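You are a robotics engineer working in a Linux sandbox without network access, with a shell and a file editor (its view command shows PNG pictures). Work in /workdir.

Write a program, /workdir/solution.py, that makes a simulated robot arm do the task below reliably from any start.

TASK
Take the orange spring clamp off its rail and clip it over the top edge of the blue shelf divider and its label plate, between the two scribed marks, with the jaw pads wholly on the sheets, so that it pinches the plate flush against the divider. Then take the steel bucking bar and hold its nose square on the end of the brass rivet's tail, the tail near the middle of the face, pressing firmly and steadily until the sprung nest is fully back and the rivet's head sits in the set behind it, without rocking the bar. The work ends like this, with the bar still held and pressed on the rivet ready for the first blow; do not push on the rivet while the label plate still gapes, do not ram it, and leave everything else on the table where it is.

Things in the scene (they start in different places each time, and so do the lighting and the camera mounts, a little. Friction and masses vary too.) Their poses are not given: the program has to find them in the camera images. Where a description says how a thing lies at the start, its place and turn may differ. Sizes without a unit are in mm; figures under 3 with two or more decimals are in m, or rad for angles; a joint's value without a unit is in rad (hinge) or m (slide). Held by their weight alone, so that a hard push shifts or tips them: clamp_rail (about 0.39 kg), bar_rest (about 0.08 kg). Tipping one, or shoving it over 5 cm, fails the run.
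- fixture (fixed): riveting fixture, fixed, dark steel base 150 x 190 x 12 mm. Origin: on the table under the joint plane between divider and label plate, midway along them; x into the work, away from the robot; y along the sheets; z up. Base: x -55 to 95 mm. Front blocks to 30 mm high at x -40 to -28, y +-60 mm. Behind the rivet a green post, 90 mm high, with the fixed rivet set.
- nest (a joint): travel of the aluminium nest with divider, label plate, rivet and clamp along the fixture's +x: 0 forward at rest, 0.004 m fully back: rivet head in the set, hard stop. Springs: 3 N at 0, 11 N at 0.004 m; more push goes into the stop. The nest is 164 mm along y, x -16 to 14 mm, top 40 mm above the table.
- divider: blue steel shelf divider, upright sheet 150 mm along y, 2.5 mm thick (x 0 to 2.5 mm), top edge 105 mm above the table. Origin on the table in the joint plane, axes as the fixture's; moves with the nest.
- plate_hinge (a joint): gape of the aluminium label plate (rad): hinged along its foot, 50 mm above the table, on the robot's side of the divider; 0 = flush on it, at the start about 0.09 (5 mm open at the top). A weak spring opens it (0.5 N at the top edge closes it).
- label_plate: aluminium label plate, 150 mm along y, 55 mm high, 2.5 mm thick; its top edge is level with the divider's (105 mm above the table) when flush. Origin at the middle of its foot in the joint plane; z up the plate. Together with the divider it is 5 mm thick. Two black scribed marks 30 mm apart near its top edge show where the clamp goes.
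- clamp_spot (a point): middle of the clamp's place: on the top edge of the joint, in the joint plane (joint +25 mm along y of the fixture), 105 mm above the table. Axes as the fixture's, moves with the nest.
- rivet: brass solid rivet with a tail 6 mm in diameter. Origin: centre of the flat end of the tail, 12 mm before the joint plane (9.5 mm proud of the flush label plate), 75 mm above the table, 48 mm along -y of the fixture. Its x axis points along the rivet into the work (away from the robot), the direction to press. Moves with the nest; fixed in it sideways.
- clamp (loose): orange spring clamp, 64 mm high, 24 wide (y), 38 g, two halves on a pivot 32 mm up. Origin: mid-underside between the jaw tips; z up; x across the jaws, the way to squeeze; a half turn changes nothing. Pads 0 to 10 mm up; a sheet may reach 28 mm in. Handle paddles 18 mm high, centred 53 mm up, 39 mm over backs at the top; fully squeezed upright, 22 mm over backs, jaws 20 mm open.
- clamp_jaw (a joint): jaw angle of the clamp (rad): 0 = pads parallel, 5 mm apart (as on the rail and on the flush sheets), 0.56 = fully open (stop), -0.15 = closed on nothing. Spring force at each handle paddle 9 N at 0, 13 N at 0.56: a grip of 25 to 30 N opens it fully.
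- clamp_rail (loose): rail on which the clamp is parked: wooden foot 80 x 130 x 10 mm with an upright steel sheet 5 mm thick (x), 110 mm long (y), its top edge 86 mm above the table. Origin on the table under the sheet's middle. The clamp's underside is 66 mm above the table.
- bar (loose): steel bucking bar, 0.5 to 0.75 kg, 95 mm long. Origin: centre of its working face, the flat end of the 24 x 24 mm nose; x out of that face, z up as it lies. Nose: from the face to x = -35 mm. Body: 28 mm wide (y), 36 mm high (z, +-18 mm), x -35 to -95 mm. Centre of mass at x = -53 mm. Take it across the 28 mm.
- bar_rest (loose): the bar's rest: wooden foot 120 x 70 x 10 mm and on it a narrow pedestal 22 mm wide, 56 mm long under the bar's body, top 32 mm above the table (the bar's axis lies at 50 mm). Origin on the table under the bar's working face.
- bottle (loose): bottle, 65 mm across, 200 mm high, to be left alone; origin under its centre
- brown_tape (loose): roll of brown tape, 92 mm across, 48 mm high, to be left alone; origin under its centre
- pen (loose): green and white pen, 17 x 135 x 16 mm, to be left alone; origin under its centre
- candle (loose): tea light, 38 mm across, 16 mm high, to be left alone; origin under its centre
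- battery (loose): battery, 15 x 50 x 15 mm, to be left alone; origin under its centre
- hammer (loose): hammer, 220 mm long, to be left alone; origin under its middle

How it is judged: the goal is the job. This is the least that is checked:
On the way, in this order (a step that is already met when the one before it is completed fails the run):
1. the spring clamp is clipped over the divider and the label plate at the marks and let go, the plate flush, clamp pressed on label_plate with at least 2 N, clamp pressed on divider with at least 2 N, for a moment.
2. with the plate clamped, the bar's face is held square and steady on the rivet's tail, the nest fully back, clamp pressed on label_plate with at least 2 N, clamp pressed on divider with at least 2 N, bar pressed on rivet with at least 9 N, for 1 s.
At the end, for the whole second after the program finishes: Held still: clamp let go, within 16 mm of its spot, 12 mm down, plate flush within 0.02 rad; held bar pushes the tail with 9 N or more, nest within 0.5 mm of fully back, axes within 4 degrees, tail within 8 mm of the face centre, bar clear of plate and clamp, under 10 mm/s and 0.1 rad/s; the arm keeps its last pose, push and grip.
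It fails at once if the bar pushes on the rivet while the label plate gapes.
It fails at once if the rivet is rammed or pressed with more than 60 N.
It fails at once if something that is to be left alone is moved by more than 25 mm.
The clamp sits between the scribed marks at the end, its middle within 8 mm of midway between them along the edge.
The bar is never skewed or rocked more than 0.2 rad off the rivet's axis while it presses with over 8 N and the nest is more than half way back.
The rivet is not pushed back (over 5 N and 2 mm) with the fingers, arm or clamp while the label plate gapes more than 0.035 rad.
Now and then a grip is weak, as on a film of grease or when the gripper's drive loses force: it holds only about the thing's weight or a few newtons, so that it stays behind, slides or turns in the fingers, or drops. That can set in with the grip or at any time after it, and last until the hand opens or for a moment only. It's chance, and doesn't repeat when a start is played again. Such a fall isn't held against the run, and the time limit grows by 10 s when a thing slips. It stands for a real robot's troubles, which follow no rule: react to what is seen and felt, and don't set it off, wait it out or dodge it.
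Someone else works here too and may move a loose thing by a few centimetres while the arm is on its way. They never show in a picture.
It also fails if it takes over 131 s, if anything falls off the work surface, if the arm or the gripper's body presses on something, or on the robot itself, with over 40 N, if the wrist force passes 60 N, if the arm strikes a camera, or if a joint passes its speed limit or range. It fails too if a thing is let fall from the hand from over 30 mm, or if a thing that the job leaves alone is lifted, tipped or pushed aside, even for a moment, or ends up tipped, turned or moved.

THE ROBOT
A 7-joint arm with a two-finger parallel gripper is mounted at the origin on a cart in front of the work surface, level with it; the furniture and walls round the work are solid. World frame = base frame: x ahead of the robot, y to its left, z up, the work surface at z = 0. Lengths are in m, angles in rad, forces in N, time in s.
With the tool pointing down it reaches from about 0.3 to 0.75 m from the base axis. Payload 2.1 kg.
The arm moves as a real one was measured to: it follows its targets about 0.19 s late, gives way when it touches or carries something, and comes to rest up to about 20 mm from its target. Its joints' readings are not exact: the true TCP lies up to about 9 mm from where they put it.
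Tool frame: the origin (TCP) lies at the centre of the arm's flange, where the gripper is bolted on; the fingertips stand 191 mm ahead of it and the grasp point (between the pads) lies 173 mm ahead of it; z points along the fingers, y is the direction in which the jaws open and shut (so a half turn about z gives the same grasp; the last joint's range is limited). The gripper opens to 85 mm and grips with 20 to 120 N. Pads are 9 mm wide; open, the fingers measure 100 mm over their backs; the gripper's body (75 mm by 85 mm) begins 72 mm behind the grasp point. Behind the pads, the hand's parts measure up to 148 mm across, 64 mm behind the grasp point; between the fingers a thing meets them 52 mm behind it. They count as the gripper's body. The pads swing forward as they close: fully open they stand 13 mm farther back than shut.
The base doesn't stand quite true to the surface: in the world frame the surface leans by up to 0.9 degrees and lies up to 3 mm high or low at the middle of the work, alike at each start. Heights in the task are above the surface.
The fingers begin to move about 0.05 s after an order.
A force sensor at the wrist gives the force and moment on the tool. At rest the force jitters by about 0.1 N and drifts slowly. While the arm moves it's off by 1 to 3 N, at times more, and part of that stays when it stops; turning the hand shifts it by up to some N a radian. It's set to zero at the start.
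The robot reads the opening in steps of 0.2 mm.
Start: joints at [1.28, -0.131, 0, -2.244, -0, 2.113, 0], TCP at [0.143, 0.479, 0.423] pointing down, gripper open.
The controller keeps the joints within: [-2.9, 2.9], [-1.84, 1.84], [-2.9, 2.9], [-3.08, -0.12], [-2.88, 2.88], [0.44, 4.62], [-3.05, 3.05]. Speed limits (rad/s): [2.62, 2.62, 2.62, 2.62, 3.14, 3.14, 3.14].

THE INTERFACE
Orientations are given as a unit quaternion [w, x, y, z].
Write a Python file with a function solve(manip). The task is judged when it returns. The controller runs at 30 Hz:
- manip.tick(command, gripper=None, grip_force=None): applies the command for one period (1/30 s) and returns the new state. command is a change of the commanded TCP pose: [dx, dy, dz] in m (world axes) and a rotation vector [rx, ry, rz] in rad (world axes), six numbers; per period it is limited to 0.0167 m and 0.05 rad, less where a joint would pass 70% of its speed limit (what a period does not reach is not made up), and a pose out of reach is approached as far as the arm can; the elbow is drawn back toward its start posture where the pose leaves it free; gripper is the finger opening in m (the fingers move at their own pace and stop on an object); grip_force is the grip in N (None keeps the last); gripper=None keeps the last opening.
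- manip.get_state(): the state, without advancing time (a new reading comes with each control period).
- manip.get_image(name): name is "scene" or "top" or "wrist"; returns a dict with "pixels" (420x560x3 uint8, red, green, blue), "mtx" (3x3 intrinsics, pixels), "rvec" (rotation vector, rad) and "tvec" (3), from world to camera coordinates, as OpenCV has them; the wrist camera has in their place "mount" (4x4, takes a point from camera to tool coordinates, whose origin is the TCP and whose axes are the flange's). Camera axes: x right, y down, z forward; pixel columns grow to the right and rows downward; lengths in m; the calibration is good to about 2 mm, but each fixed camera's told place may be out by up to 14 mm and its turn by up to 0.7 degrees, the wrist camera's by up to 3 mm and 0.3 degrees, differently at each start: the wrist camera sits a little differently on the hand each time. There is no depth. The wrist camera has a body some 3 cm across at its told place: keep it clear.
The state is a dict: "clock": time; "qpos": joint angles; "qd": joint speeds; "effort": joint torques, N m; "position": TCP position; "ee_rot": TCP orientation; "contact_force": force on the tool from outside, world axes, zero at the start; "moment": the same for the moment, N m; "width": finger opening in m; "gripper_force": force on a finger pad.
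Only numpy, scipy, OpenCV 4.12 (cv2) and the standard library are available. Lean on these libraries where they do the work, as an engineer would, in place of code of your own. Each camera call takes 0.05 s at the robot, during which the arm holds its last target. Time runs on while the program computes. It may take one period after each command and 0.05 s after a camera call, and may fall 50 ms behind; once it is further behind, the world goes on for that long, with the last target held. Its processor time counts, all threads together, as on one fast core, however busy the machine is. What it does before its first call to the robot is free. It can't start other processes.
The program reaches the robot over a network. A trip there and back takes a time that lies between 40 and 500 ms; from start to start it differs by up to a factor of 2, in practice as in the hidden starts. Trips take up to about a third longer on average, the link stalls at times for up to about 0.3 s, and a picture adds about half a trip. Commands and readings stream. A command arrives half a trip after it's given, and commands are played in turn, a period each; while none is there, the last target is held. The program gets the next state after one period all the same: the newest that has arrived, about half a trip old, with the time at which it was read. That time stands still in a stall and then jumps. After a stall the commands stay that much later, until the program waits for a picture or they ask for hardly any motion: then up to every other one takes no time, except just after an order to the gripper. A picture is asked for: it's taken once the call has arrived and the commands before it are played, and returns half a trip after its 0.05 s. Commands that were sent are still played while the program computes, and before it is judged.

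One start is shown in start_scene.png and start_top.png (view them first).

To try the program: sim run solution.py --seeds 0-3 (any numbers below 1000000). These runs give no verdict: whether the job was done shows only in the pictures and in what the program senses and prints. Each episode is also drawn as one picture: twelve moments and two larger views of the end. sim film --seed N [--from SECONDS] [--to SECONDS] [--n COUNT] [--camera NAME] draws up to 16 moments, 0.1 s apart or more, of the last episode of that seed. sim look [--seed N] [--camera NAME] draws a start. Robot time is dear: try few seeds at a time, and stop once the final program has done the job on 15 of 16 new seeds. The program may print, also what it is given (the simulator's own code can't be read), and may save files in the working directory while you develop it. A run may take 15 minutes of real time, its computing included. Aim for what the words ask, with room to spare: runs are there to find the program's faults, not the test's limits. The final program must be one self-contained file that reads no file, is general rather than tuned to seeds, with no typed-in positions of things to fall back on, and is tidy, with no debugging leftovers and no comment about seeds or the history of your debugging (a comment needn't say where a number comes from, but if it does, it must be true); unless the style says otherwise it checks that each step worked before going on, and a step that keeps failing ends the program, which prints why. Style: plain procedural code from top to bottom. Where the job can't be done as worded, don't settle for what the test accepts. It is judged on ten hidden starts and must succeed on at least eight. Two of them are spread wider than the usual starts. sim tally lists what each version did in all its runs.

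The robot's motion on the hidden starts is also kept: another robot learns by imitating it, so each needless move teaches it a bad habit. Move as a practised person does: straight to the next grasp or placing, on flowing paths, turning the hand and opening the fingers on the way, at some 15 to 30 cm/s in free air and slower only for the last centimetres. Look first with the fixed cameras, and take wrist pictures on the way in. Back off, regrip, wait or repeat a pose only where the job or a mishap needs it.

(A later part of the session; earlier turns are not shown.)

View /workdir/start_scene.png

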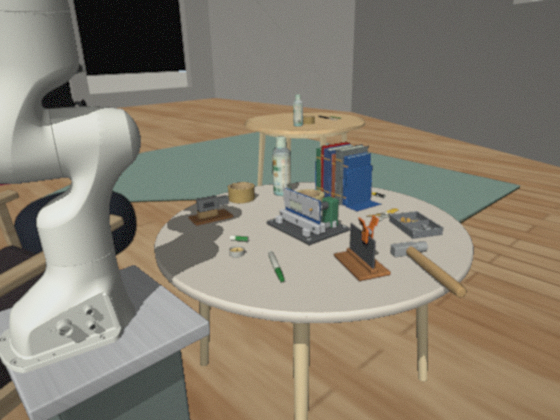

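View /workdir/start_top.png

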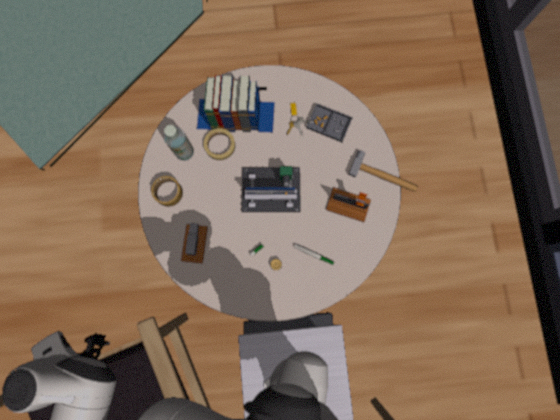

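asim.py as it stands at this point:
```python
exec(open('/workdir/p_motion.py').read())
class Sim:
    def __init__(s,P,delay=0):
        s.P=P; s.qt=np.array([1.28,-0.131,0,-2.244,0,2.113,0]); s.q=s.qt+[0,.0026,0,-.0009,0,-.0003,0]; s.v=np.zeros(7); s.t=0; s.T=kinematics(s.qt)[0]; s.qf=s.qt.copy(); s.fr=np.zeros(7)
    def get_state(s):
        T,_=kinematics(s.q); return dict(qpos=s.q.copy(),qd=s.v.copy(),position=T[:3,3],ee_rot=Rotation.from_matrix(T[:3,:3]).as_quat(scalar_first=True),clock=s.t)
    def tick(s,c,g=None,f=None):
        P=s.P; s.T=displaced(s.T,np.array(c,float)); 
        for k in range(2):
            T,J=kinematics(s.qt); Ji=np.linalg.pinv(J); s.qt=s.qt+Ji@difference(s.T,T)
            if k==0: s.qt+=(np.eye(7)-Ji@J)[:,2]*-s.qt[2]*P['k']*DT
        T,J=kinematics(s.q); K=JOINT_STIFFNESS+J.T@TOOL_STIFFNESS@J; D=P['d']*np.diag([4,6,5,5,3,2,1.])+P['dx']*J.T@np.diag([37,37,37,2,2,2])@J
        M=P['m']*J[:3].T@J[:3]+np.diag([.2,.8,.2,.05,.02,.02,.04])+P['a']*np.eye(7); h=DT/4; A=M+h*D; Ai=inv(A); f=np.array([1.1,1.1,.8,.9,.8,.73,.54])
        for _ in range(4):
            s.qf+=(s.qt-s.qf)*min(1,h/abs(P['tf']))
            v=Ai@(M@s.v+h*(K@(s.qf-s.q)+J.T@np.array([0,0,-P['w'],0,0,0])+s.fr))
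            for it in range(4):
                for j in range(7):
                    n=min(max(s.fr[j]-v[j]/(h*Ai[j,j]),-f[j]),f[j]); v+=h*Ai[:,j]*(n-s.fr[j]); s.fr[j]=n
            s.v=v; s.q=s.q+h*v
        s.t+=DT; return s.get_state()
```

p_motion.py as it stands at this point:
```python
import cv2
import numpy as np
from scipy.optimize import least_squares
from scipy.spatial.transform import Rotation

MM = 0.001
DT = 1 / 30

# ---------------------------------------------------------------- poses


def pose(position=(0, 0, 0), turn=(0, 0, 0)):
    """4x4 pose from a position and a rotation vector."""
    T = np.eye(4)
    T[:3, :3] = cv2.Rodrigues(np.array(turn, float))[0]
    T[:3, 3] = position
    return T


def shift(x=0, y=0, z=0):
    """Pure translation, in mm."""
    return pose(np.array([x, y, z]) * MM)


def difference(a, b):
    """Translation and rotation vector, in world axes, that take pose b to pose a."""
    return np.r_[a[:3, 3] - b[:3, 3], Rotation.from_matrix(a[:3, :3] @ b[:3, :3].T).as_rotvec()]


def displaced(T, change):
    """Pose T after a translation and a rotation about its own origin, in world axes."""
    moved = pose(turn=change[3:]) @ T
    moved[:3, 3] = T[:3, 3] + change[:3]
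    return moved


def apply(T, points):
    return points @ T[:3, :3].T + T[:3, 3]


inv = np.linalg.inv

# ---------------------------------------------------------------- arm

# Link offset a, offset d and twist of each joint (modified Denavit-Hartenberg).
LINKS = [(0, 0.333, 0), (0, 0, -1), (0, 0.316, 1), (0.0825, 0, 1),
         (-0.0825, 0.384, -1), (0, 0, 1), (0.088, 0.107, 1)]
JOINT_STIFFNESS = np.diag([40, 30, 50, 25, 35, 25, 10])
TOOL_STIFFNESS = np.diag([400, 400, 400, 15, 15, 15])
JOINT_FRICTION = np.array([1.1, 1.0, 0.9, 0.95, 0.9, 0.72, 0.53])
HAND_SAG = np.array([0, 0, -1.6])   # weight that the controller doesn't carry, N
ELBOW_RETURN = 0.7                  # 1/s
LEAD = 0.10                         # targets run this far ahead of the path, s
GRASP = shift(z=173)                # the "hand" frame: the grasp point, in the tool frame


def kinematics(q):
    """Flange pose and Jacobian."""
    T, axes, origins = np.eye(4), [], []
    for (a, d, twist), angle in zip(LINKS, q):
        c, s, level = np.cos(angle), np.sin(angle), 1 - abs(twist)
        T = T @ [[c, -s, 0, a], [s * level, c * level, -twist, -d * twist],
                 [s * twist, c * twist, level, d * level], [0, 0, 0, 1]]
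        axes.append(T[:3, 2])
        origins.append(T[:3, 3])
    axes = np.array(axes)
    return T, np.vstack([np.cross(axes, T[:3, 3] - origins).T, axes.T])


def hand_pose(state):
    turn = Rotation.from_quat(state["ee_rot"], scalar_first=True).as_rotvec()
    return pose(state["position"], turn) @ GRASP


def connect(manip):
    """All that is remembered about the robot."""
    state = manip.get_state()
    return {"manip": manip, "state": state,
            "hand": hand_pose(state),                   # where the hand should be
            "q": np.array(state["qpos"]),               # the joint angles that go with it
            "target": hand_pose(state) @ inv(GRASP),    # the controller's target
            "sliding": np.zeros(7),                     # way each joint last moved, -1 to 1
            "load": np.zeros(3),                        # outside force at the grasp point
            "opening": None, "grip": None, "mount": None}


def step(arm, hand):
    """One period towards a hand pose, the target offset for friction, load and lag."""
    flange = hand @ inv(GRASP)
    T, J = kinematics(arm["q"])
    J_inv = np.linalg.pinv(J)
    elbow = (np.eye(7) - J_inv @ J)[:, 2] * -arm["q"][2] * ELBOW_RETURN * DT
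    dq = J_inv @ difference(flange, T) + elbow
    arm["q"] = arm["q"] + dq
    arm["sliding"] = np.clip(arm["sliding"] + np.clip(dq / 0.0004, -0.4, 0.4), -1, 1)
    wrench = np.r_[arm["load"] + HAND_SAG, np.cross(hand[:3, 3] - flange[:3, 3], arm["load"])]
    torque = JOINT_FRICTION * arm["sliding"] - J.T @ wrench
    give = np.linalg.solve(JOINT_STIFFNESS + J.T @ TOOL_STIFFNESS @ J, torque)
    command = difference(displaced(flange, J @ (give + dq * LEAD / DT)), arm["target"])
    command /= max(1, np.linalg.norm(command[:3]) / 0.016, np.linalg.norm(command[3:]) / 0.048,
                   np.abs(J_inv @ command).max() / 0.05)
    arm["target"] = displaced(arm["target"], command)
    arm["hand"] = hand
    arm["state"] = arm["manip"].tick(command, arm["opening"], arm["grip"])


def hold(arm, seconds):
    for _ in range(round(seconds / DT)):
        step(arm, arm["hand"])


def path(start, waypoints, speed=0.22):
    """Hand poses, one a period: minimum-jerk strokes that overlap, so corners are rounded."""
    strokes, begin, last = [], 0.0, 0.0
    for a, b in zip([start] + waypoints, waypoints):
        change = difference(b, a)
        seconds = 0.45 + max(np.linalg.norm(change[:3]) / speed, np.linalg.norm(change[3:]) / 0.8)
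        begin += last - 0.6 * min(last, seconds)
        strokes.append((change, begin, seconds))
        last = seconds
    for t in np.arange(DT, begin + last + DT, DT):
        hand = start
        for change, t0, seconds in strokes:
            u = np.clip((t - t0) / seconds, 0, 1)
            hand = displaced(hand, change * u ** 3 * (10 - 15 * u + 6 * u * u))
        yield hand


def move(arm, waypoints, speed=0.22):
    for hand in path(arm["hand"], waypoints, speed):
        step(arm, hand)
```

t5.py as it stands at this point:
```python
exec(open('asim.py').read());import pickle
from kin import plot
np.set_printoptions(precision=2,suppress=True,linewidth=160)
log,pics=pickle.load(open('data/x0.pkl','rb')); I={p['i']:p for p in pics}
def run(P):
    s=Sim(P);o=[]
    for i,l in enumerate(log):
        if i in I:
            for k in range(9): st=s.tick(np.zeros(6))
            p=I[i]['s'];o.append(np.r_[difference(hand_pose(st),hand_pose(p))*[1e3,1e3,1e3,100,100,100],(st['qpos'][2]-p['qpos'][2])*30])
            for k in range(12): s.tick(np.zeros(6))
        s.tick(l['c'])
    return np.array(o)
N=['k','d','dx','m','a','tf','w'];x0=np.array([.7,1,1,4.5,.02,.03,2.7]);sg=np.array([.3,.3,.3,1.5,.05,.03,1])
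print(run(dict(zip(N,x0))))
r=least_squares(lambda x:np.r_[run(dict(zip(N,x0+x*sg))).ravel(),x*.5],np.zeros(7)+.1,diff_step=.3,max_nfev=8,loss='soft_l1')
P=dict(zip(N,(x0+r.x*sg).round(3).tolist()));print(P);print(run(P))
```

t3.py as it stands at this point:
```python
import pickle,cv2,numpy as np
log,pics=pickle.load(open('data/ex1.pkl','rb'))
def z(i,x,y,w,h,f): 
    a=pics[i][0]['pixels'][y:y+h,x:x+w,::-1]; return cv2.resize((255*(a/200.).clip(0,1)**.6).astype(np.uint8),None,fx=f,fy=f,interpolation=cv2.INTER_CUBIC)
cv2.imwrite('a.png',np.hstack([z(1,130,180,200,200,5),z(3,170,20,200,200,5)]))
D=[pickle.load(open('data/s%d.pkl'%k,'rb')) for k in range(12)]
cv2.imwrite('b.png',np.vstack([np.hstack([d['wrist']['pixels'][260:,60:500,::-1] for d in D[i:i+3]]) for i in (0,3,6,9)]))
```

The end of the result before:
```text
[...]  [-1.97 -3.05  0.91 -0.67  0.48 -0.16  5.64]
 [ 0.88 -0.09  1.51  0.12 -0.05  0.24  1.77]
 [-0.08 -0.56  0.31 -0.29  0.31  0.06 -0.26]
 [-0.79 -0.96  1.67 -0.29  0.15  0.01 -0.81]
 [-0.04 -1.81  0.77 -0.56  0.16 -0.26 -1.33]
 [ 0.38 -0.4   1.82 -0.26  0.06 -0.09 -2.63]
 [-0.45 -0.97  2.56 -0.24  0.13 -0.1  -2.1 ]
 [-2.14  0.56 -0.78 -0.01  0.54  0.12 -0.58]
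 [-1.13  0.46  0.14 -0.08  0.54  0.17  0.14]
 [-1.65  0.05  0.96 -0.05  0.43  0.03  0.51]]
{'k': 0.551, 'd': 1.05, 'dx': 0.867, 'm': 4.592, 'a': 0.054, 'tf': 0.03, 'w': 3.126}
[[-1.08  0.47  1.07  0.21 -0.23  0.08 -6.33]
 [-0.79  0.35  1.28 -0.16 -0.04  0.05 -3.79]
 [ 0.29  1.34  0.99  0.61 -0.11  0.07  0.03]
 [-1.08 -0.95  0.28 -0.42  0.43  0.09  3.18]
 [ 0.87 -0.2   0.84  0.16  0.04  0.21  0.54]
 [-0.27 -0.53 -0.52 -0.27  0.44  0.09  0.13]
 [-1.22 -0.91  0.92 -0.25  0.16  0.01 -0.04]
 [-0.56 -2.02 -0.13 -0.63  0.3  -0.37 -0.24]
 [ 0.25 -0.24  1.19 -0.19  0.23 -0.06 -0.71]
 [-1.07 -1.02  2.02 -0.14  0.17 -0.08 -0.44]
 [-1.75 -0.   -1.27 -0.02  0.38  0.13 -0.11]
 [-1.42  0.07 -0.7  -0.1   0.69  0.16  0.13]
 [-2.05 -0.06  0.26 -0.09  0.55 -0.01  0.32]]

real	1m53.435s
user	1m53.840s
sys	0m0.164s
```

```bash
cd /workdir; python3 - <<'E'
s=open('p_motion.py').read()
a=s.index('JOINT_STIFFNESS =');b=s.index('GRASP =')
s=s[:a]+'''START_JOINTS = [1.28, -0.131, 0, -2.244, 0, 2.113, 0]
# A model of the compliant arm, used to aim its targets so that it stops where it should.
JOINT_STIFFNESS = np.diag([40, 30, 50, 25, 35, 25, 10])
TOOL_STIFFNESS = np.diag([400, 400, 400, 15, 15, 15])
JOINT_DAMPING = np.diag([4, 6, 5, 5, 3, 2, 1])
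TOOL_DAMPING = np.diag([33, 33, 33, 2, 2, 2])
JOINT_INERTIA = np.diag([0.25, 0.85, 0.25, 0.1, 0.06, 0.06, 0.08])
TOOL_INERTIA = np.diag([4.5, 4.5, 4.5, 0, 0, 0])
JOINT_FRICTION = np.array([1.1, 1.1, 0.8, 0.9, 0.8, 0.73, 0.54])
HAND_SAG = np.array([0, 0, -3.2])   # weight that the controller doesn't carry, N
ELBOW_RETURN = 0.65                 # 1/s
'''+s[b:]
s=s.replace('''"target": hand_pose(state) @ inv(GRASP),    # the controller's target''','''"speed": np.zeros(7),                       # and their speeds
            "target": kinematics(START_JOINTS)[0],      # the controller's target''')
a=s.index('    dq = J_inv');b=s.index('    command /=')
s=s[:a]+'''    dq = J_inv @ difference(flange, T) + elbow
    speed = dq / DT
    acceleration = np.clip((speed - arm["speed"]) / DT, -4, 4)
    arm["q"], arm["speed"] = arm["q"] + dq, speed
    arm["sliding"] = np.clip(arm["sliding"] + np.clip(dq / 0.0004, -0.4, 0.4), -1, 1)
    wrench = np.r_[arm["load"] + HAND_SAG, np.cross(hand[:3, 3] - flange[:3, 3], arm["load"])]
    torque = (JOINT_FRICTION * arm["sliding"] - J.T @ wrench
              + (JOINT_DAMPING + J.T @ TOOL_DAMPING @ J) @ speed
              + (JOINT_INERTIA + J.T @ TOOL_INERTIA @ J) @ acceleration)
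    give = np.linalg.solve(JOINT_STIFFNESS + J.T @ TOOL_STIFFNESS @ J, torque)
    command = difference(displaced(flange, J @ give), arm["target"])
'''+s[b:]
open('p_motion.py','w').write(s)
E
cat > t6.py <<'E'
exec(open('asim.py').read())
np.set_printoptions(precision=2,suppress=True,linewidth=160)
for P in ({'k': 0.6, 'd': 1.05, 'dx': 0.867, 'm': 4.592, 'a': 0.054, 'tf': 0.03, 'w': 3.126},{'k': 0.8, 'd': 1., 'dx': 1, 'm': 4., 'a': 0.02, 'tf': 0.05, 'w': 3.126}):
    m=Sim(P); arm=connect(m)
    def H(p,a,tilt=0): return pose(p,(0,0,np.radians(a)))@pose(turn=(np.pi,0,0))@pose(turn=(0,np.radians(tilt),0))
    def go(*w,g=None,sp=.22):
        t=m.t;move(arm,list(w),sp); hold(arm,.15);s=arm['state'];e=difference(hand_pose(s),arm['hand']);print(round(m.t-t,1),e[:3]*1e3,np.degrees(e[3:]),kinematics(s['qpos'])[1][:3]@s['qd']*1e3,end=' ')
        hold(arm,.6); e2=difference(hand_pose(arm['state']),arm['hand']);print(e2[:3]*1e3)
    go(H([.423,-.146,.18],116),g=.06)
    go(H([.42,-.15,.12],116))
    go(H([.42,-.15,.18],116),H([.545,.095,.18],78),g=.04)
    go(H([.548,.091,.14],78),g=.022)
    go(H([.548,.091,.20],78),H([.445,.30,.11],-20),g=.06)
    go(H([.45,.29,.05],-20))
    go(H([.45,.29,.11],-20),H([.45,.04,.085],-12),g=.028)
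    go(H([.47,.036,.075],-12))
    go(H([.468,.04,.077],-12))
E
python3 t6.py
```

```text
3.7 [0.96 0.11 1.42] [ 0.05 -0.12  0.  ] [-1.62  1.12 -2.25] [0.22 0.27 0.56]
0.9 [ 0.1  -0.21 -0.89] [-0.04  0.   -0.  ] [0.84 1.   4.9 ] [0.39 0.19 0.27]
2.1 [ 0.41  0.4  -0.02] [ 0.03  0.04 -0.2 ] [ 0. -0.  0.] [ 0.41  0.4  -0.02]
0.8 [ 0.23  0.1  -2.2 ] [0.03 0.05 0.06] [-0.16  0.93 -0.01] [ 0.25 -0.04 -2.2 ]
3.0 [ 1.38 -1.72  0.11] [-0.09 -0.08 -0.24] [-0.  0. -0.] [ 1.13 -1.36  0.11]
0.9 [ 2.1  -2.78 -2.49] [0.01 0.01 0.  ] [-2.92  4.59 -0.  ] [ 1.49 -1.82 -2.49]
2.0 [ 0.25  0.02 -0.07] [0.08 0.01 0.05] [-0.    0.13 -0.  ] [ 0.24 -0.11 -0.04]
0.7 [ 0.82 -0.05 -0.31] [ 0.01 -0.    0.04] [ 0.   -0.02  0.  ] [ 0.78 -0.07 -0.37]
0.6 [0.05 0.16 0.35] [ 0.02  0.   -0.01] [-0.53 -2.19  0.2 ] [-0.01  0.18  0.31]
3.7 [0.33 0.03 1.4 ] [-0.08 -0.03 -0.02] [ 1.03 -0.87 -1.88] [0.07 0.01 0.29]
0.9 [ 0.89 -0.35 -0.44] [-0.04  0.06  0.  ] [-1.74 -0.9   1.42] [ 0.2   0.06 -0.04]
2.1 [ 0.19 -0.54  0.01] [ 0.02  0.02 -0.06] [ 0.07 -0.01  0.1 ] [ 0.27 -0.76  0.05]
0.8 [ 0.53  0.93 -0.56] [0.29 0.05 0.  ] [ 0.68 -4.11 -0.03] [ 0.82 -1.17 -0.62]
3.0 [ 0.78 -0.91  0.19] [-0.06 -0.06 -0.06] [-0.77  1.14 -0.  ] [0.03 0.19 0.17]
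0.9 [ 2.22 -1.94 -0.49] [0.1  0.03 0.04] [-6.54  9.42 -0.43] [ 0.95 -0.56 -0.71]
2.0 [ 0.19  1.03 -0.11] [ 0.12  0.02 -0.03] [-0.03 -2.97 -0.31] [ 0.25 -0.05 -0.07]
0.7 [ 0.26  0.06 -0.23] [-0.01  0.01  0.  ] [0. 0. 0.] [ 0.25 -0.12 -0.28]
0.6 [0.17 0.2  0.26] [0.06 0.   0.01] [-1.08 -0.96  0.63] [0.07 0.29 0.26]
```

```bash
cd /workdir; cat > p_vision.py <<'E'

# ---------------------------------------------------------------- shapes

# Weights on log red, green and blue that tell a part from its surroundings, in shadow too.
WARM, COOL, GREEN, ORANGE = (1, 0, -1), (-1.15, -0.15, 0.85), (-1, 1, 0), (1, -1, 0)
LIGHT, DARK = (0.2, 0.2, 0.2), (-0.2, -0.2, -0.2)


def box(x, y, z, radius, cue, frame=np.eye(4)):
    """A box with rounded edges from its extents in mm. Without a cue it only hides others."""
    extent = np.array([x, y, z]) * MM
    return frame @ pose(extent.mean(axis=1)), np.ptp(extent, axis=1) / 2, radius * MM, cue


def placed(T, shape):
    return [(T @ frame, *rest) for frame, *rest in shape]


def hiding(T, shape, margin=2):
    """The shape at pose T, grown by a margin in mm, as something that only hides others."""
    return [(T @ frame, half + margin * MM, 0, None) for frame, half, _, _ in shape]


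exec(open('/workdir/p_shapes.py').read())

# ---------------------------------------------------------------- vision


def make_view(image, camera, hidden_by=()):
    """A picture with its camera's pose and the boxes that stand in the way."""
    pixels = image["pixels"].astype(np.float32)
    return {"pixels": pixels, "K": np.array(image["mtx"]), "camera": camera,
            "hidden_by": list(hidden_by)}


def project(view, points):
    seen = apply(inv(view["camera"]), points) @ view["K"].T
    return seen[:, :2] / seen[:, 2:]


def outline(view, shape, T, spacing):
    """Visible points on the silhouettes of a shape at pose T, with outward normals and cues."""
    eye = view["camera"][:3, 3]
    parts = placed(T, shape)
    points, normals, cues, owners = [], [], [], []
    for index, (frame, half, radius, cue) in enumerate(parts):
        if cue is None:
            continue
        local_eye = apply(inv(frame), eye)
        for k, along in enumerate(np.eye(3)):
            i, j = (k + 1) % 3, (k + 2) % 3
            count = max(1, int(2 * (half[k] - radius) / spacing))
            run = ((np.arange(count) + 0.5) / count * 2 - 1) * (half[k] - radius)
            for si, sj in ((1, 1), (1, -1), (-1, 1), (-1, -1)):
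                if (si * local_eye[i] > half[i]) == (sj * local_eye[j] > half[j]):
                    continue
                corner = np.zeros(3)
                corner[[i, j]] = si * (half[i] - radius), sj * (half[j] - radius)
                ray = corner - local_eye
                normal = np.zeros(3)
                normal[[i, j]] = np.array([ray[j], -ray[i]]) / np.hypot(ray[i], ray[j])
                normal *= np.sign(si * normal[i] + sj * normal[j])
                points.append(apply(frame, corner + radius * normal + np.outer(run, along)))
                normals += [np.r_[frame[:3, :3] @ normal, frame[:3, :3] @ along]] * count
                cues += [cue] * count
                owners += [index] * count
    points, normals, owners = np.vstack(points), np.array(normals), np.array(owners)
    uv = project(view, points)
    keep = np.all((uv > 4) & (uv < np.array(view["pixels"].shape[1::-1]) - 5), axis=1)
    for index, (frame, half, _, _) in enumerate(parts + view["hidden_by"]):
        start = apply(inv(frame), points)
        ray = apply(inv(frame), eye) - start + 1e-9
        crossings = np.sort([(-half - start) / ray, (half - start) / ray], axis=0)
        enter, leave = crossings[0].max(axis=1), crossings[1].min(axis=1)
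        keep &= (owners == index) | (leave < np.maximum(enter, 0.004)) | (enter > 1)
    tangent = project(view, points + 1e-4 * normals[:, 3:]) - uv
    outward = tangent[:, ::-1] * [1, -1] / np.linalg.norm(tangent, axis=1, keepdims=True)
    outward *= np.sign(np.sum(outward * (project(view, points + 1e-4 * normals[:, :3]) - uv),
                              axis=1, keepdims=True))
    return points[keep], uv[keep], outward[keep], np.array(cues)[keep]


def find_edges(view, uv, outward, cues, reach):
    """How far along each normal the part's edge lies (pixels), and how clear it is (0 to 1)."""
    steps = np.arange(-reach - 3, reach + 4)
    line = uv[:, None] + steps[:, None] * outward[:, None]
    beside = outward[:, None, ::-1] * [1, -1]
    profile = np.mean([cv2.remap(view["pixels"], (line + k * beside).astype(np.float32), None,
                                 cv2.INTER_LINEAR, borderMode=cv2.BORDER_REPLICATE)
                       for k in (-2, -1, 0, 1, 2)], axis=0)
    likeness = np.einsum("nsc,nc->ns", np.log(profile + 8), cues)
    drop = (likeness[:, 1:-5] + likeness[:, 2:-4] - likeness[:, 4:-2] - likeness[:, 5:-1]) / 2
    best = np.argmax(drop * (1 - 0.4 * (steps[3:-3] / reach) ** 2), axis=1)
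    rows = np.arange(len(uv))
    # The edge lies where the colour is half way from the inner to the outer one.
    near = profile[rows[:, None], best[:, None] + np.arange(1, 6)]
    contrast = near[:, 0] - near[:, 4]
    inner = np.einsum("nsc,nc->ns", near - near[:, 4:], contrast)
    inner = np.clip(inner / (inner[:, :1] + 1e-6), 0, 1)
    offset = best - reach + inner.sum(axis=1) - 2.5
    return offset, np.clip((drop[rows, best] - 0.05) / 0.1, 0, 1)


def fit(view, shape, prior, spread, reaches=(10, 5, 3), start=None, spacing=0.004):
    """Pose that lays a shape's silhouettes on a picture, and the share of them that match.

    spread is how far the pose may lie from the prior, along and about its own axes (mm, deg).
    """
    scale = np.r_[np.array(spread[:3]) * MM, np.radians(spread[3:])]

    def pose_of(x):
        return prior @ pose(x[:3] * scale[:3], x[3:] * scale[3:])

    def residuals(x):
        miss = np.sum((project(view, apply(pose_of(x), local)) - edge) * outward, axis=1)
        return np.r_[clear * softness * np.arcsinh(miss / softness) / np.hypot(1, miss / (3 * softness)) ** 0.5, x]

    x = np.zeros(6) if start is None else difference(inv(prior) @ start, np.eye(4)) / scale
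    for reach in reaches:
        points, uv, outward, cues = outline(view, shape, pose_of(x), spacing)
        if len(points) < 8:
            return pose_of(x), 0.0
        offset, clear = find_edges(view, uv, outward, cues, reach)
        local, edge = apply(inv(pose_of(x)), points), uv + offset[:, None] * outward
        softness = reach / 6
        x = least_squares(residuals, x, method="lm", ftol=1e-3).x
    miss = np.sum((project(view, apply(pose_of(x), local)) - edge) * outward, axis=1)
    return pose_of(x), float(np.mean((np.abs(miss) < 1.2) & (clear > 0.3)))
E
cat > p_shapes.py <<'E'
FIXTURE = [box((-55, 95), (-95, 95), (0, 12), 3, COOL),
           box((-16, 14), (-82, 82), (14, 40), 2, LIGHT),
           box((0, 2.5), (-75, 75), (40, 105), 0.5, COOL),
           box((-7.5, -2.5), (-75, 75), (50, 105), 0, None),
           box((50, 85), (-68, -28), (12, 90), 3, GREEN),
           box((-40, -28), (-69, -51), (12, 30), 2, LIGHT),
           box((-40, -28), (51, 69), (12, 30), 2, LIGHT)]
RAIL = [box((-40, 40), (-65, 65), (0, 10), 3, WARM),
        box((-2.5, 2.5), (-55, 55), (20, 86), 1, COOL)]
REST = [box((-115, 5), (-35, 35), (0, 10), 3, WARM)]
BAR = [box((-95, -35), (-14, 14), (-18, 18), 3, COOL),
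       box((-37, 0), (-12, 12), (-12, 12), 2, COOL)]
def fingers(width):
    w=width/MM/2; tip=191-13*(width/.085)**2
    return [box((-5,5),sorted((s*w,s*(w+1.5))),(tip-37,tip),0,DARK) for s in (1,-1)]
E
cat > dev.py <<'E'
exec(open('/workdir/p_motion.py').read());exec(open('/workdir/p_vision.py').read())
import pickle,time
np.set_printoptions(precision=2,suppress=True,linewidth=170)
def wv(p,hid=()): return make_view(p['im'],hand_pose(p['s'])@inv(GRASP)@p['im']['mount'],hid)
def draw(view,items,f=3,crop=None):
    im=cv2.resize((255*(view['pixels'][:,:,::-1]/200.).clip(0,1)**.7).astype(np.uint8),None,fx=f,fy=f,interpolation=cv2.INTER_CUBIC)
    for sh,T in items:
        P,uv,n,c=outline(view,sh,T,.002)
        for p in uv: cv2.circle(im,tuple((((p+.5)*f-.5)*8).round().astype(int).tolist()),8,(0,255,255),-1,cv2.LINE_AA,3)
    if crop: im=im[crop[1]*f:(crop[1]+crop[3])*f,crop[0]*f:(crop[0]+crop[2])*f]
    return im
def show(T): return np.r_[T[:3,3]*1e3,Rotation.from_matrix(T[:3,:3]).as_euler('xyz',degrees=True)]
def grid(fn,I,n):
    I=list(I)
    while len(I)%n: I.append(I[0]*0)
    cv2.imwrite(fn,np.vstack([np.hstack(I[i:i+n]) for i in range(0,len(I),n)]))
def Y(x,y,a,z=0): return pose((x,y,z),(0,0,np.radians(a)))
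E
cat > t7.py <<'E'
exec(open('dev.py').read())
log,pics=pickle.load(open('data/x0.pkl','rb'))
I=[]
for ids,sh,T0 in (((0,1,2,3,4),RAIL,Y(.421,-.144,27)),((5,6,7),FIXTURE,Y(.548,.069,-12)),((8,9),REST+placed(shift(z=50),BAR),Y(.503,.277,-20))):
  for i in ids:
    v=wv(pics[i]);t=time.time();T,q=fit(v,sh,T0,(20,20,6,1,1,5),(20,14,10,5,3,3));print(i,show(T),q,time.time()-t)
    if i in(0,2,6,7,9,4):I.append(draw(v,[(sh,T)],2))
grid('a.png',I,2)
E
python3 t7.py
```

View /workdir/a.png

```text
0 [ 421.71 -152.82   -1.5    -0.65   -0.66   27.84] 0.9032258064516129 0.06878900527954102
1 [ 422.27 -151.96   -0.01   -0.48   -0.72   27.84] 0.8817204301075269 0.04996538162231445
2 [ 421.3  -153.08   -0.98   -1.1     0.19   27.64] 0.967741935483871 0.043793678283691406
3 [ 422.17 -152.8    -1.11   -0.87   -0.64   27.6 ] 0.9111111111111111 0.04973292350769043
4 [ 302.86 -430.83  145.1     2.42   -0.47   26.52] 0.0 0.04026532173156738
5 [551.35  67.33   2.47   0.12  -1.28 -11.06] 0.906392694063927 0.06755375862121582
6 [550.82  70.77   3.13   0.26  -1.34 -11.  ] 0.8146453089244852 0.06996870040893555
7 [548.63  71.2    2.13  -0.46  -0.79 -11.07] 0.6862745098039216 0.06914663314819336
8 [502.32 279.91   4.52  -0.99  -0.34 -18.77] 0.7947019867549668 0.04676175117492676
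9 [501.   285.6    8.45  -0.56  -0.55 -18.67] 0.7284768211920529 0.059166669845581055
```

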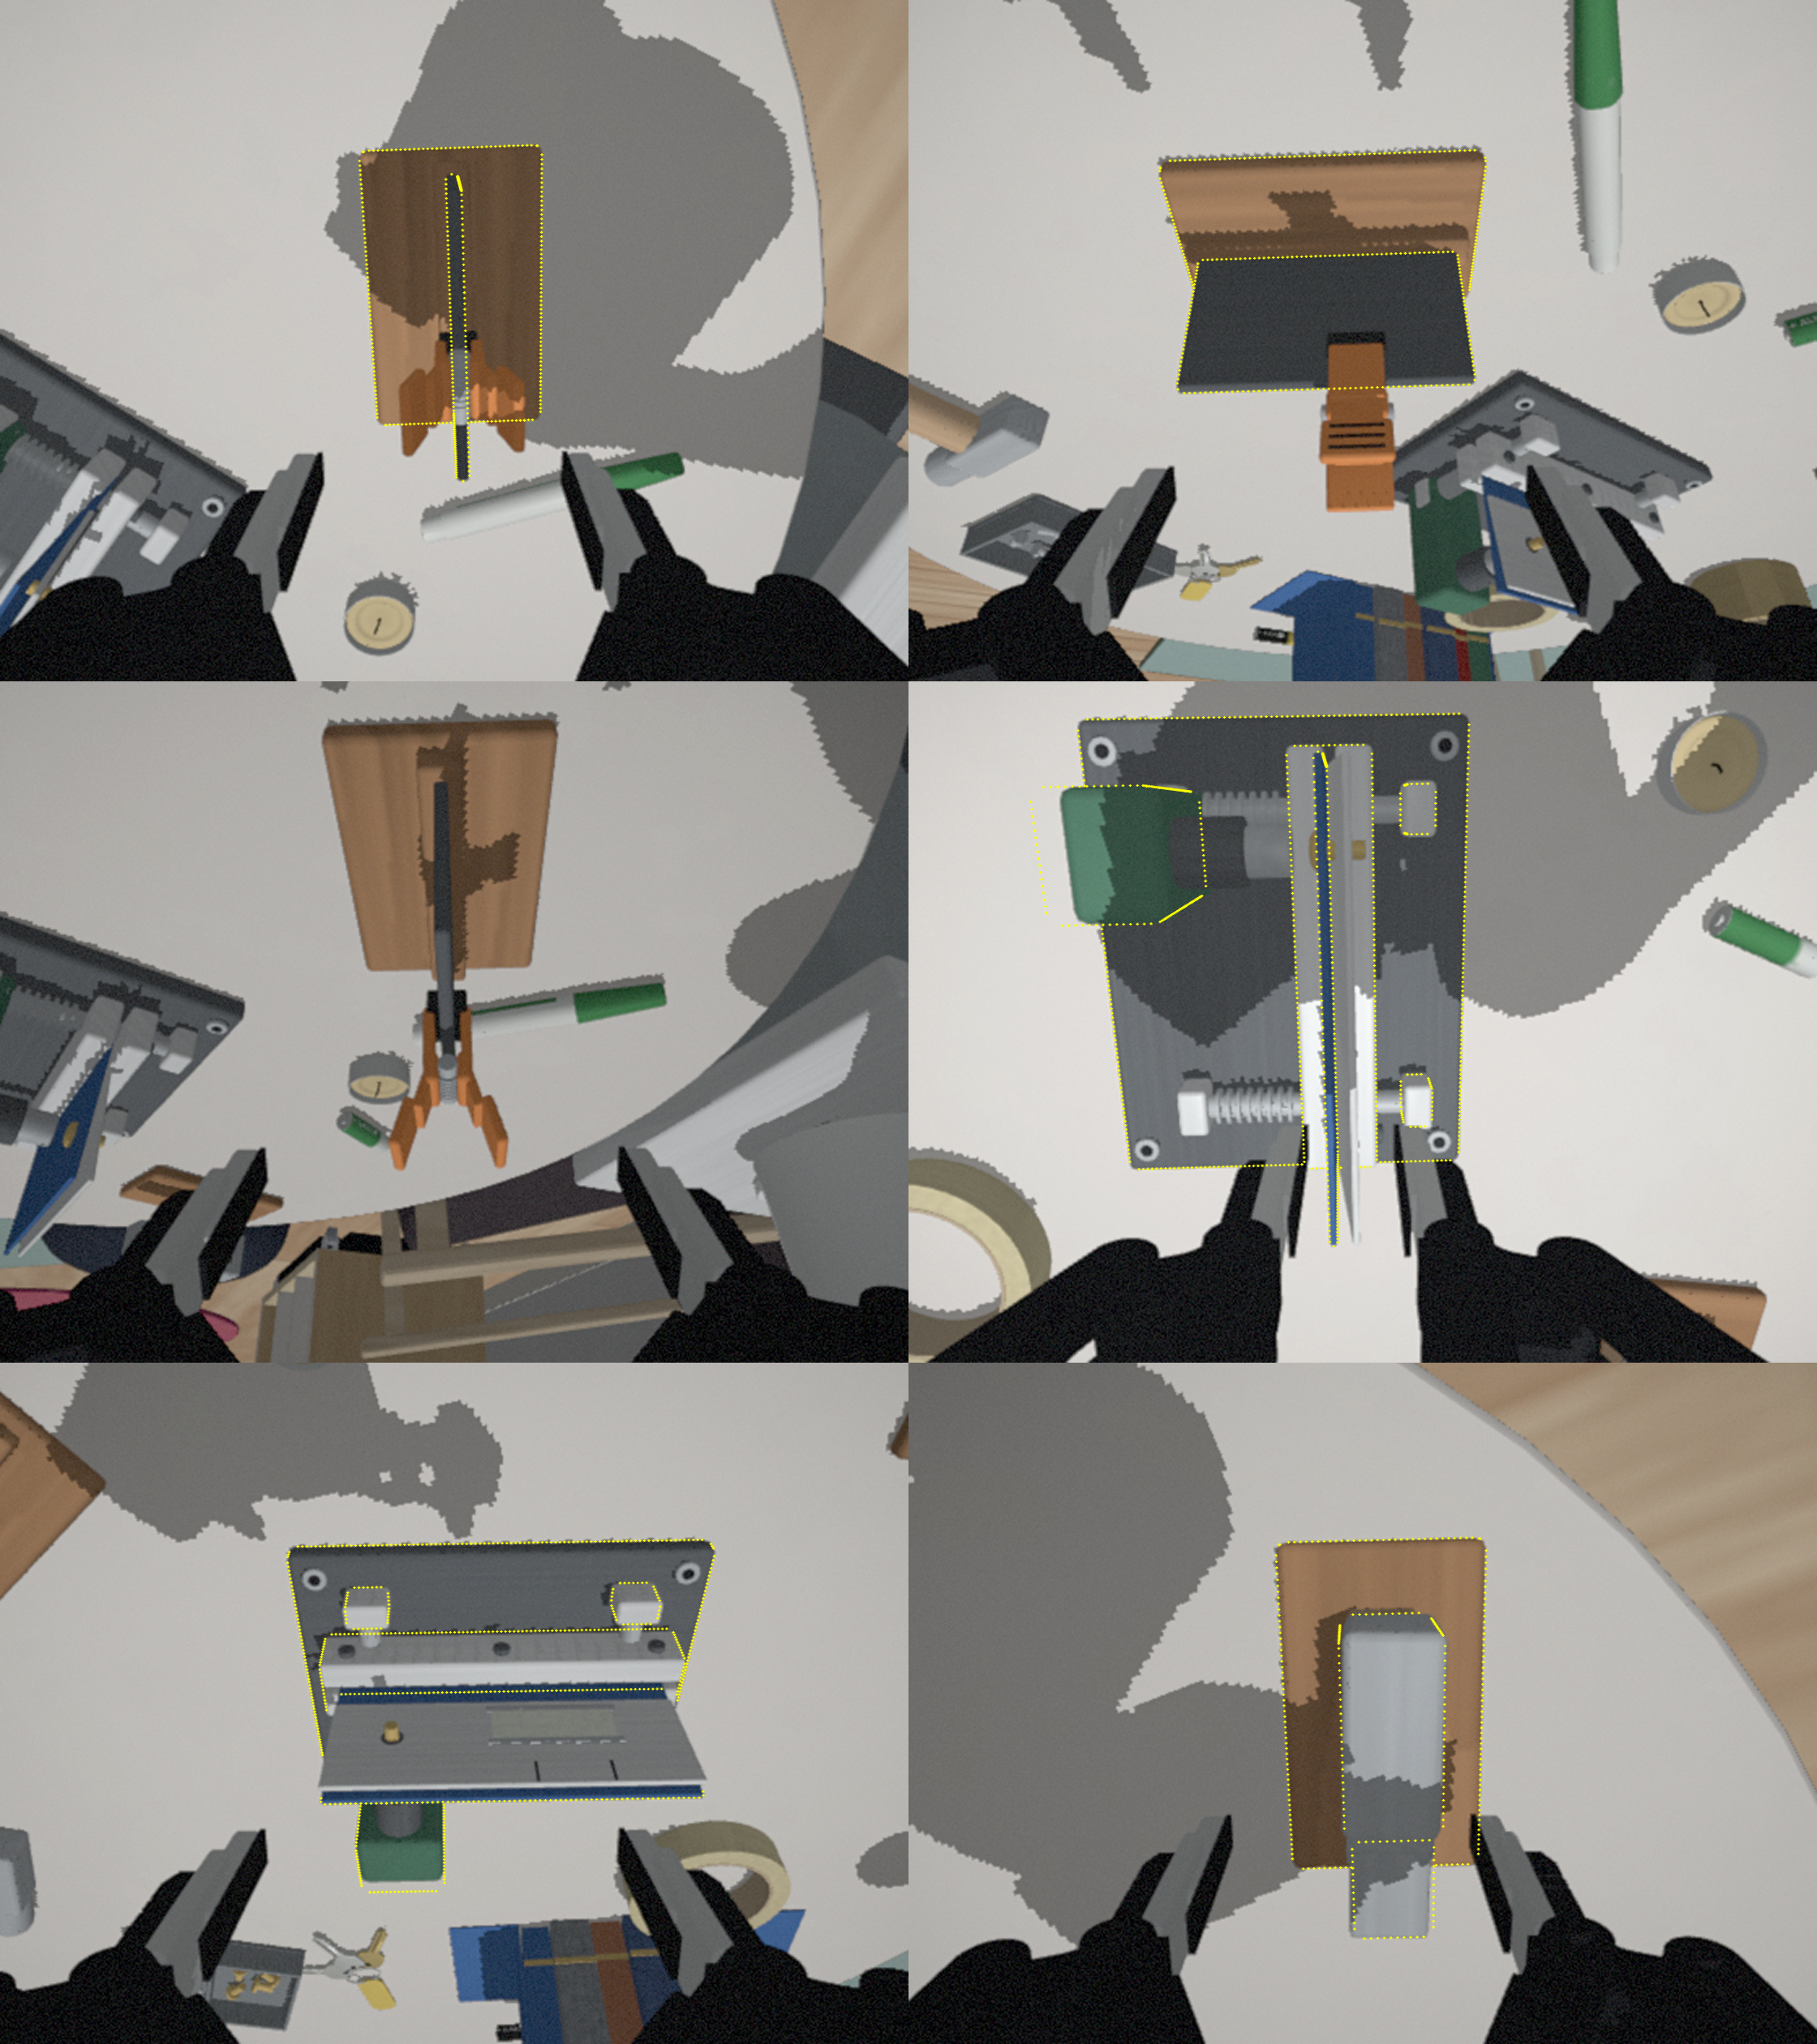

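```bash
cd /workdir; python3 - <<'E'
s=open('p_vision.py').read()
a=s.index('    def residuals(x):')
s=s[:a]+'''    def misses(x):
        return np.sum((project(view, apply(pose_of(x), local)) - edge) * outward, axis=1)

    x = np.zeros(6) if start is None else difference(inv(prior) @ start, np.eye(4)) / scale
    for reach in reaches:
        points, uv, outward, cues = outline(view, shape, pose_of(x), spacing)
        if len(points) < 8:
            return pose_of(x), 0.0
        offset, clear = find_edges(view, uv, outward, cues, reach)
        local, edge = apply(inv(pose_of(x)), points), uv + offset[:, None] * outward
        x0, miss = x, misses(x)
        slope = np.transpose([misses(x + 1e-3 * e) - miss for e in np.eye(6)]) / 1e-3
        for softness in reach * np.array([1, 0.5, 0.3, 0.2, 0.15, 0.15]):
            weight = clear / (1 + ((miss + slope @ (x - x0)) / softness) ** 2)
            normal = slope.T * weight / max(1, softness ** 2)
            x = np.linalg.solve(normal @ slope + np.eye(6), normal @ (slope @ x0 - miss))
    return pose_of(x), float(np.mean((np.abs(misses(x)) < 1.2) & (clear > 0.3)))
'''
open('p_vision.py','w').write(s)
E
sed -i 's/(50, 85)/(50, 76)/' p_shapes.py
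cat > t8.py <<'E'
exec(open('dev.py').read())
log,pics=pickle.load(open('data/x0.pkl','rb'))
pics+=[dict(im=a,s=b) for a,b in pickle.load(open('data/ex1.pkl','rb'))[1]]
I=[];R={}
for ids,sh,T0 in (((0,1,2,3,4,13,14),RAIL,Y(.421,-.152,27.7)),((5,6,7,15,16,10,11,12,19,20),FIXTURE,Y(.55,.069,-11)),((8,9,17,18),REST+placed(shift(z=50),BAR),Y(.502,.282,-19,.003))):
  for i in ids:
    v=wv(pics[i]);t=time.time();T,q=fit(v,sh,T0,(20,20,6,1,1,5),(20,14,10,5,3,3));print(i,show(T),round(q,2),show(hand_pose(pics[i]['s'])),round(time.time()-t,3));R[i]=T
# clamp side rectified onto the plane of its near side
def rectify(v,T,res,n):
    H=v['K']@(inv(v['camera'])@T)[:3][:,[0,1,3]]@np.diag([res,res,1])
    return (255*(cv2.warpPerspective(v['pixels'],H,n,flags=cv2.INTER_CUBIC|cv2.WARP_INVERSE_MAP)[:,:,::-1]/200).clip(0,1)**.7).astype(np.uint8)
a=rectify(wv(pics[2]),R[2]@shift(-7,-10,136)@pose(turn=(0,0,np.pi/2))@pose(turn=(-np.pi/2,0,0)),1e-4,(600,800))
b=rectify(wv(pics[4]),R[4]@shift(-30,8,136)@pose(turn=(-np.pi/2,0,0)),1e-4,(600,800))
c=np.hstack([a,b])
for k in range(0,1200,100): cv2.line(c,(k,0),(k,800),(255,0,0));cv2.line(c,(0,k),(1200,k),(255,0,0))
cv2.imwrite('a.png',c)
E
python3 t8.py
```

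View /workdir/a.png

```text
0 [ 421.71 -152.82   -1.48   -0.64   -0.67   27.84] 0.9 [ 422.18 -144.05  179.23 -179.94   -0.52  115.93] 0.023
1 [ 422.27 -151.95    0.1    -0.44   -0.71   27.84] 0.88 [ 418.83 -148.04  173.4  -179.97   -0.56  115.94] 0.024
2 [ 421.29 -153.08   -0.99   -1.08    0.2    27.66] 0.97 [ 359.43 -169.95  159.57  179.86  -35.01   26.  ] 0.023
3 [ 422.18 -152.8    -1.15   -0.87   -0.63   27.6 ] 0.91 [ 401.68 -137.63  189.07 -179.79  -15.26   69.97] 0.023
4 [ 417.2  -154.56   -2.08   -0.54   -0.69   27.32] 0.86 [ 440.12 -200.67  155.88 -179.71  -40.27  115.87] 0.023
13 [ 421.88 -154.47   -0.79   -0.72   -0.59   27.7 ] 0.94 [ 415.03 -141.94  208.21 -179.26   -0.69  115.26] 0.023
14 [ 421.71 -152.75   -0.49   -0.51   -0.66   27.82] 0.88 [ 418.5  -144.25  171.08 -178.91   -0.49  115.23] 0.024
5 [551.34  67.33   2.58   0.07  -1.26 -11.05] 0.93 [ 545.96   96.44  197.93 -179.85   -0.48   77.87] 0.046
6 [550.81  70.77   3.23   0.24  -1.34 -10.99] 0.84 [ 547.09   92.86  157.95 -179.74   -0.43   77.96] 0.046
7 [548.65  71.22   2.38  -0.46  -0.98 -11.03] 0.71 [ 469.18   61.34  189.58 -179.7   -25.08  -11.93] 0.042
15 [551.34  67.31   2.97  -0.16  -1.34 -11.1 ] 0.94 [542.79  92.69 215.58 179.19  -0.17  79.31] 0.046
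16 [550.69  68.59   2.73   0.05  -1.29 -11.01] 0.87 [ 542.51   92.62  156.68 -179.05    0.35   79.28] 0.047
10 [548.6   72.01   3.6   -1.29  -1.24 -11.23] 0.52 [ 469.     39.27   77.81 -179.92   -0.16  -11.98] 0.041
11 [547.78  71.66   1.71  -1.21  -0.77 -11.08] 0.59 [492.09  35.19  84.58 180.    -0.34 -12.03] 0.038
12 [548.84  69.91   2.07  -0.31  -0.66 -10.91] 0.53 [ 488.99   39.88   86.04 -179.99   -0.21  -11.98] 0.039
19 [548.78  71.15   3.8   -0.89  -0.92 -11.05] 0.55 [441.87  47.68 115.27 179.77   1.01 -13.24] 0.038
20 [548.31  71.78   4.14  -1.52  -1.26 -11.31] 0.54 [463.3   38.86  84.25 179.21   0.17 -12.71] 0.044
8 [502.25 279.75   4.75  -0.89  -0.45 -18.98] 0.79 [ 447.37  301.32  158.2  -179.8    -0.13  -20.05] 0.025
9 [500.8  284.93   8.75  -0.42  -0.69 -19.36] 0.81 [ 450.46  290.56  106.05 -179.65   -0.37  -20.01] 0.025
17 [501.18 280.55   4.6   -0.92  -0.57 -19.02] 0.82 [443.03 297.3  160.6  179.6    0.59 -18.97] 0.025
18 [500.32 281.83   4.47  -0.78  -0.44 -19.08] 0.81 [443.09 297.79 107.21 179.57   0.72 -19.07] 0.024
```

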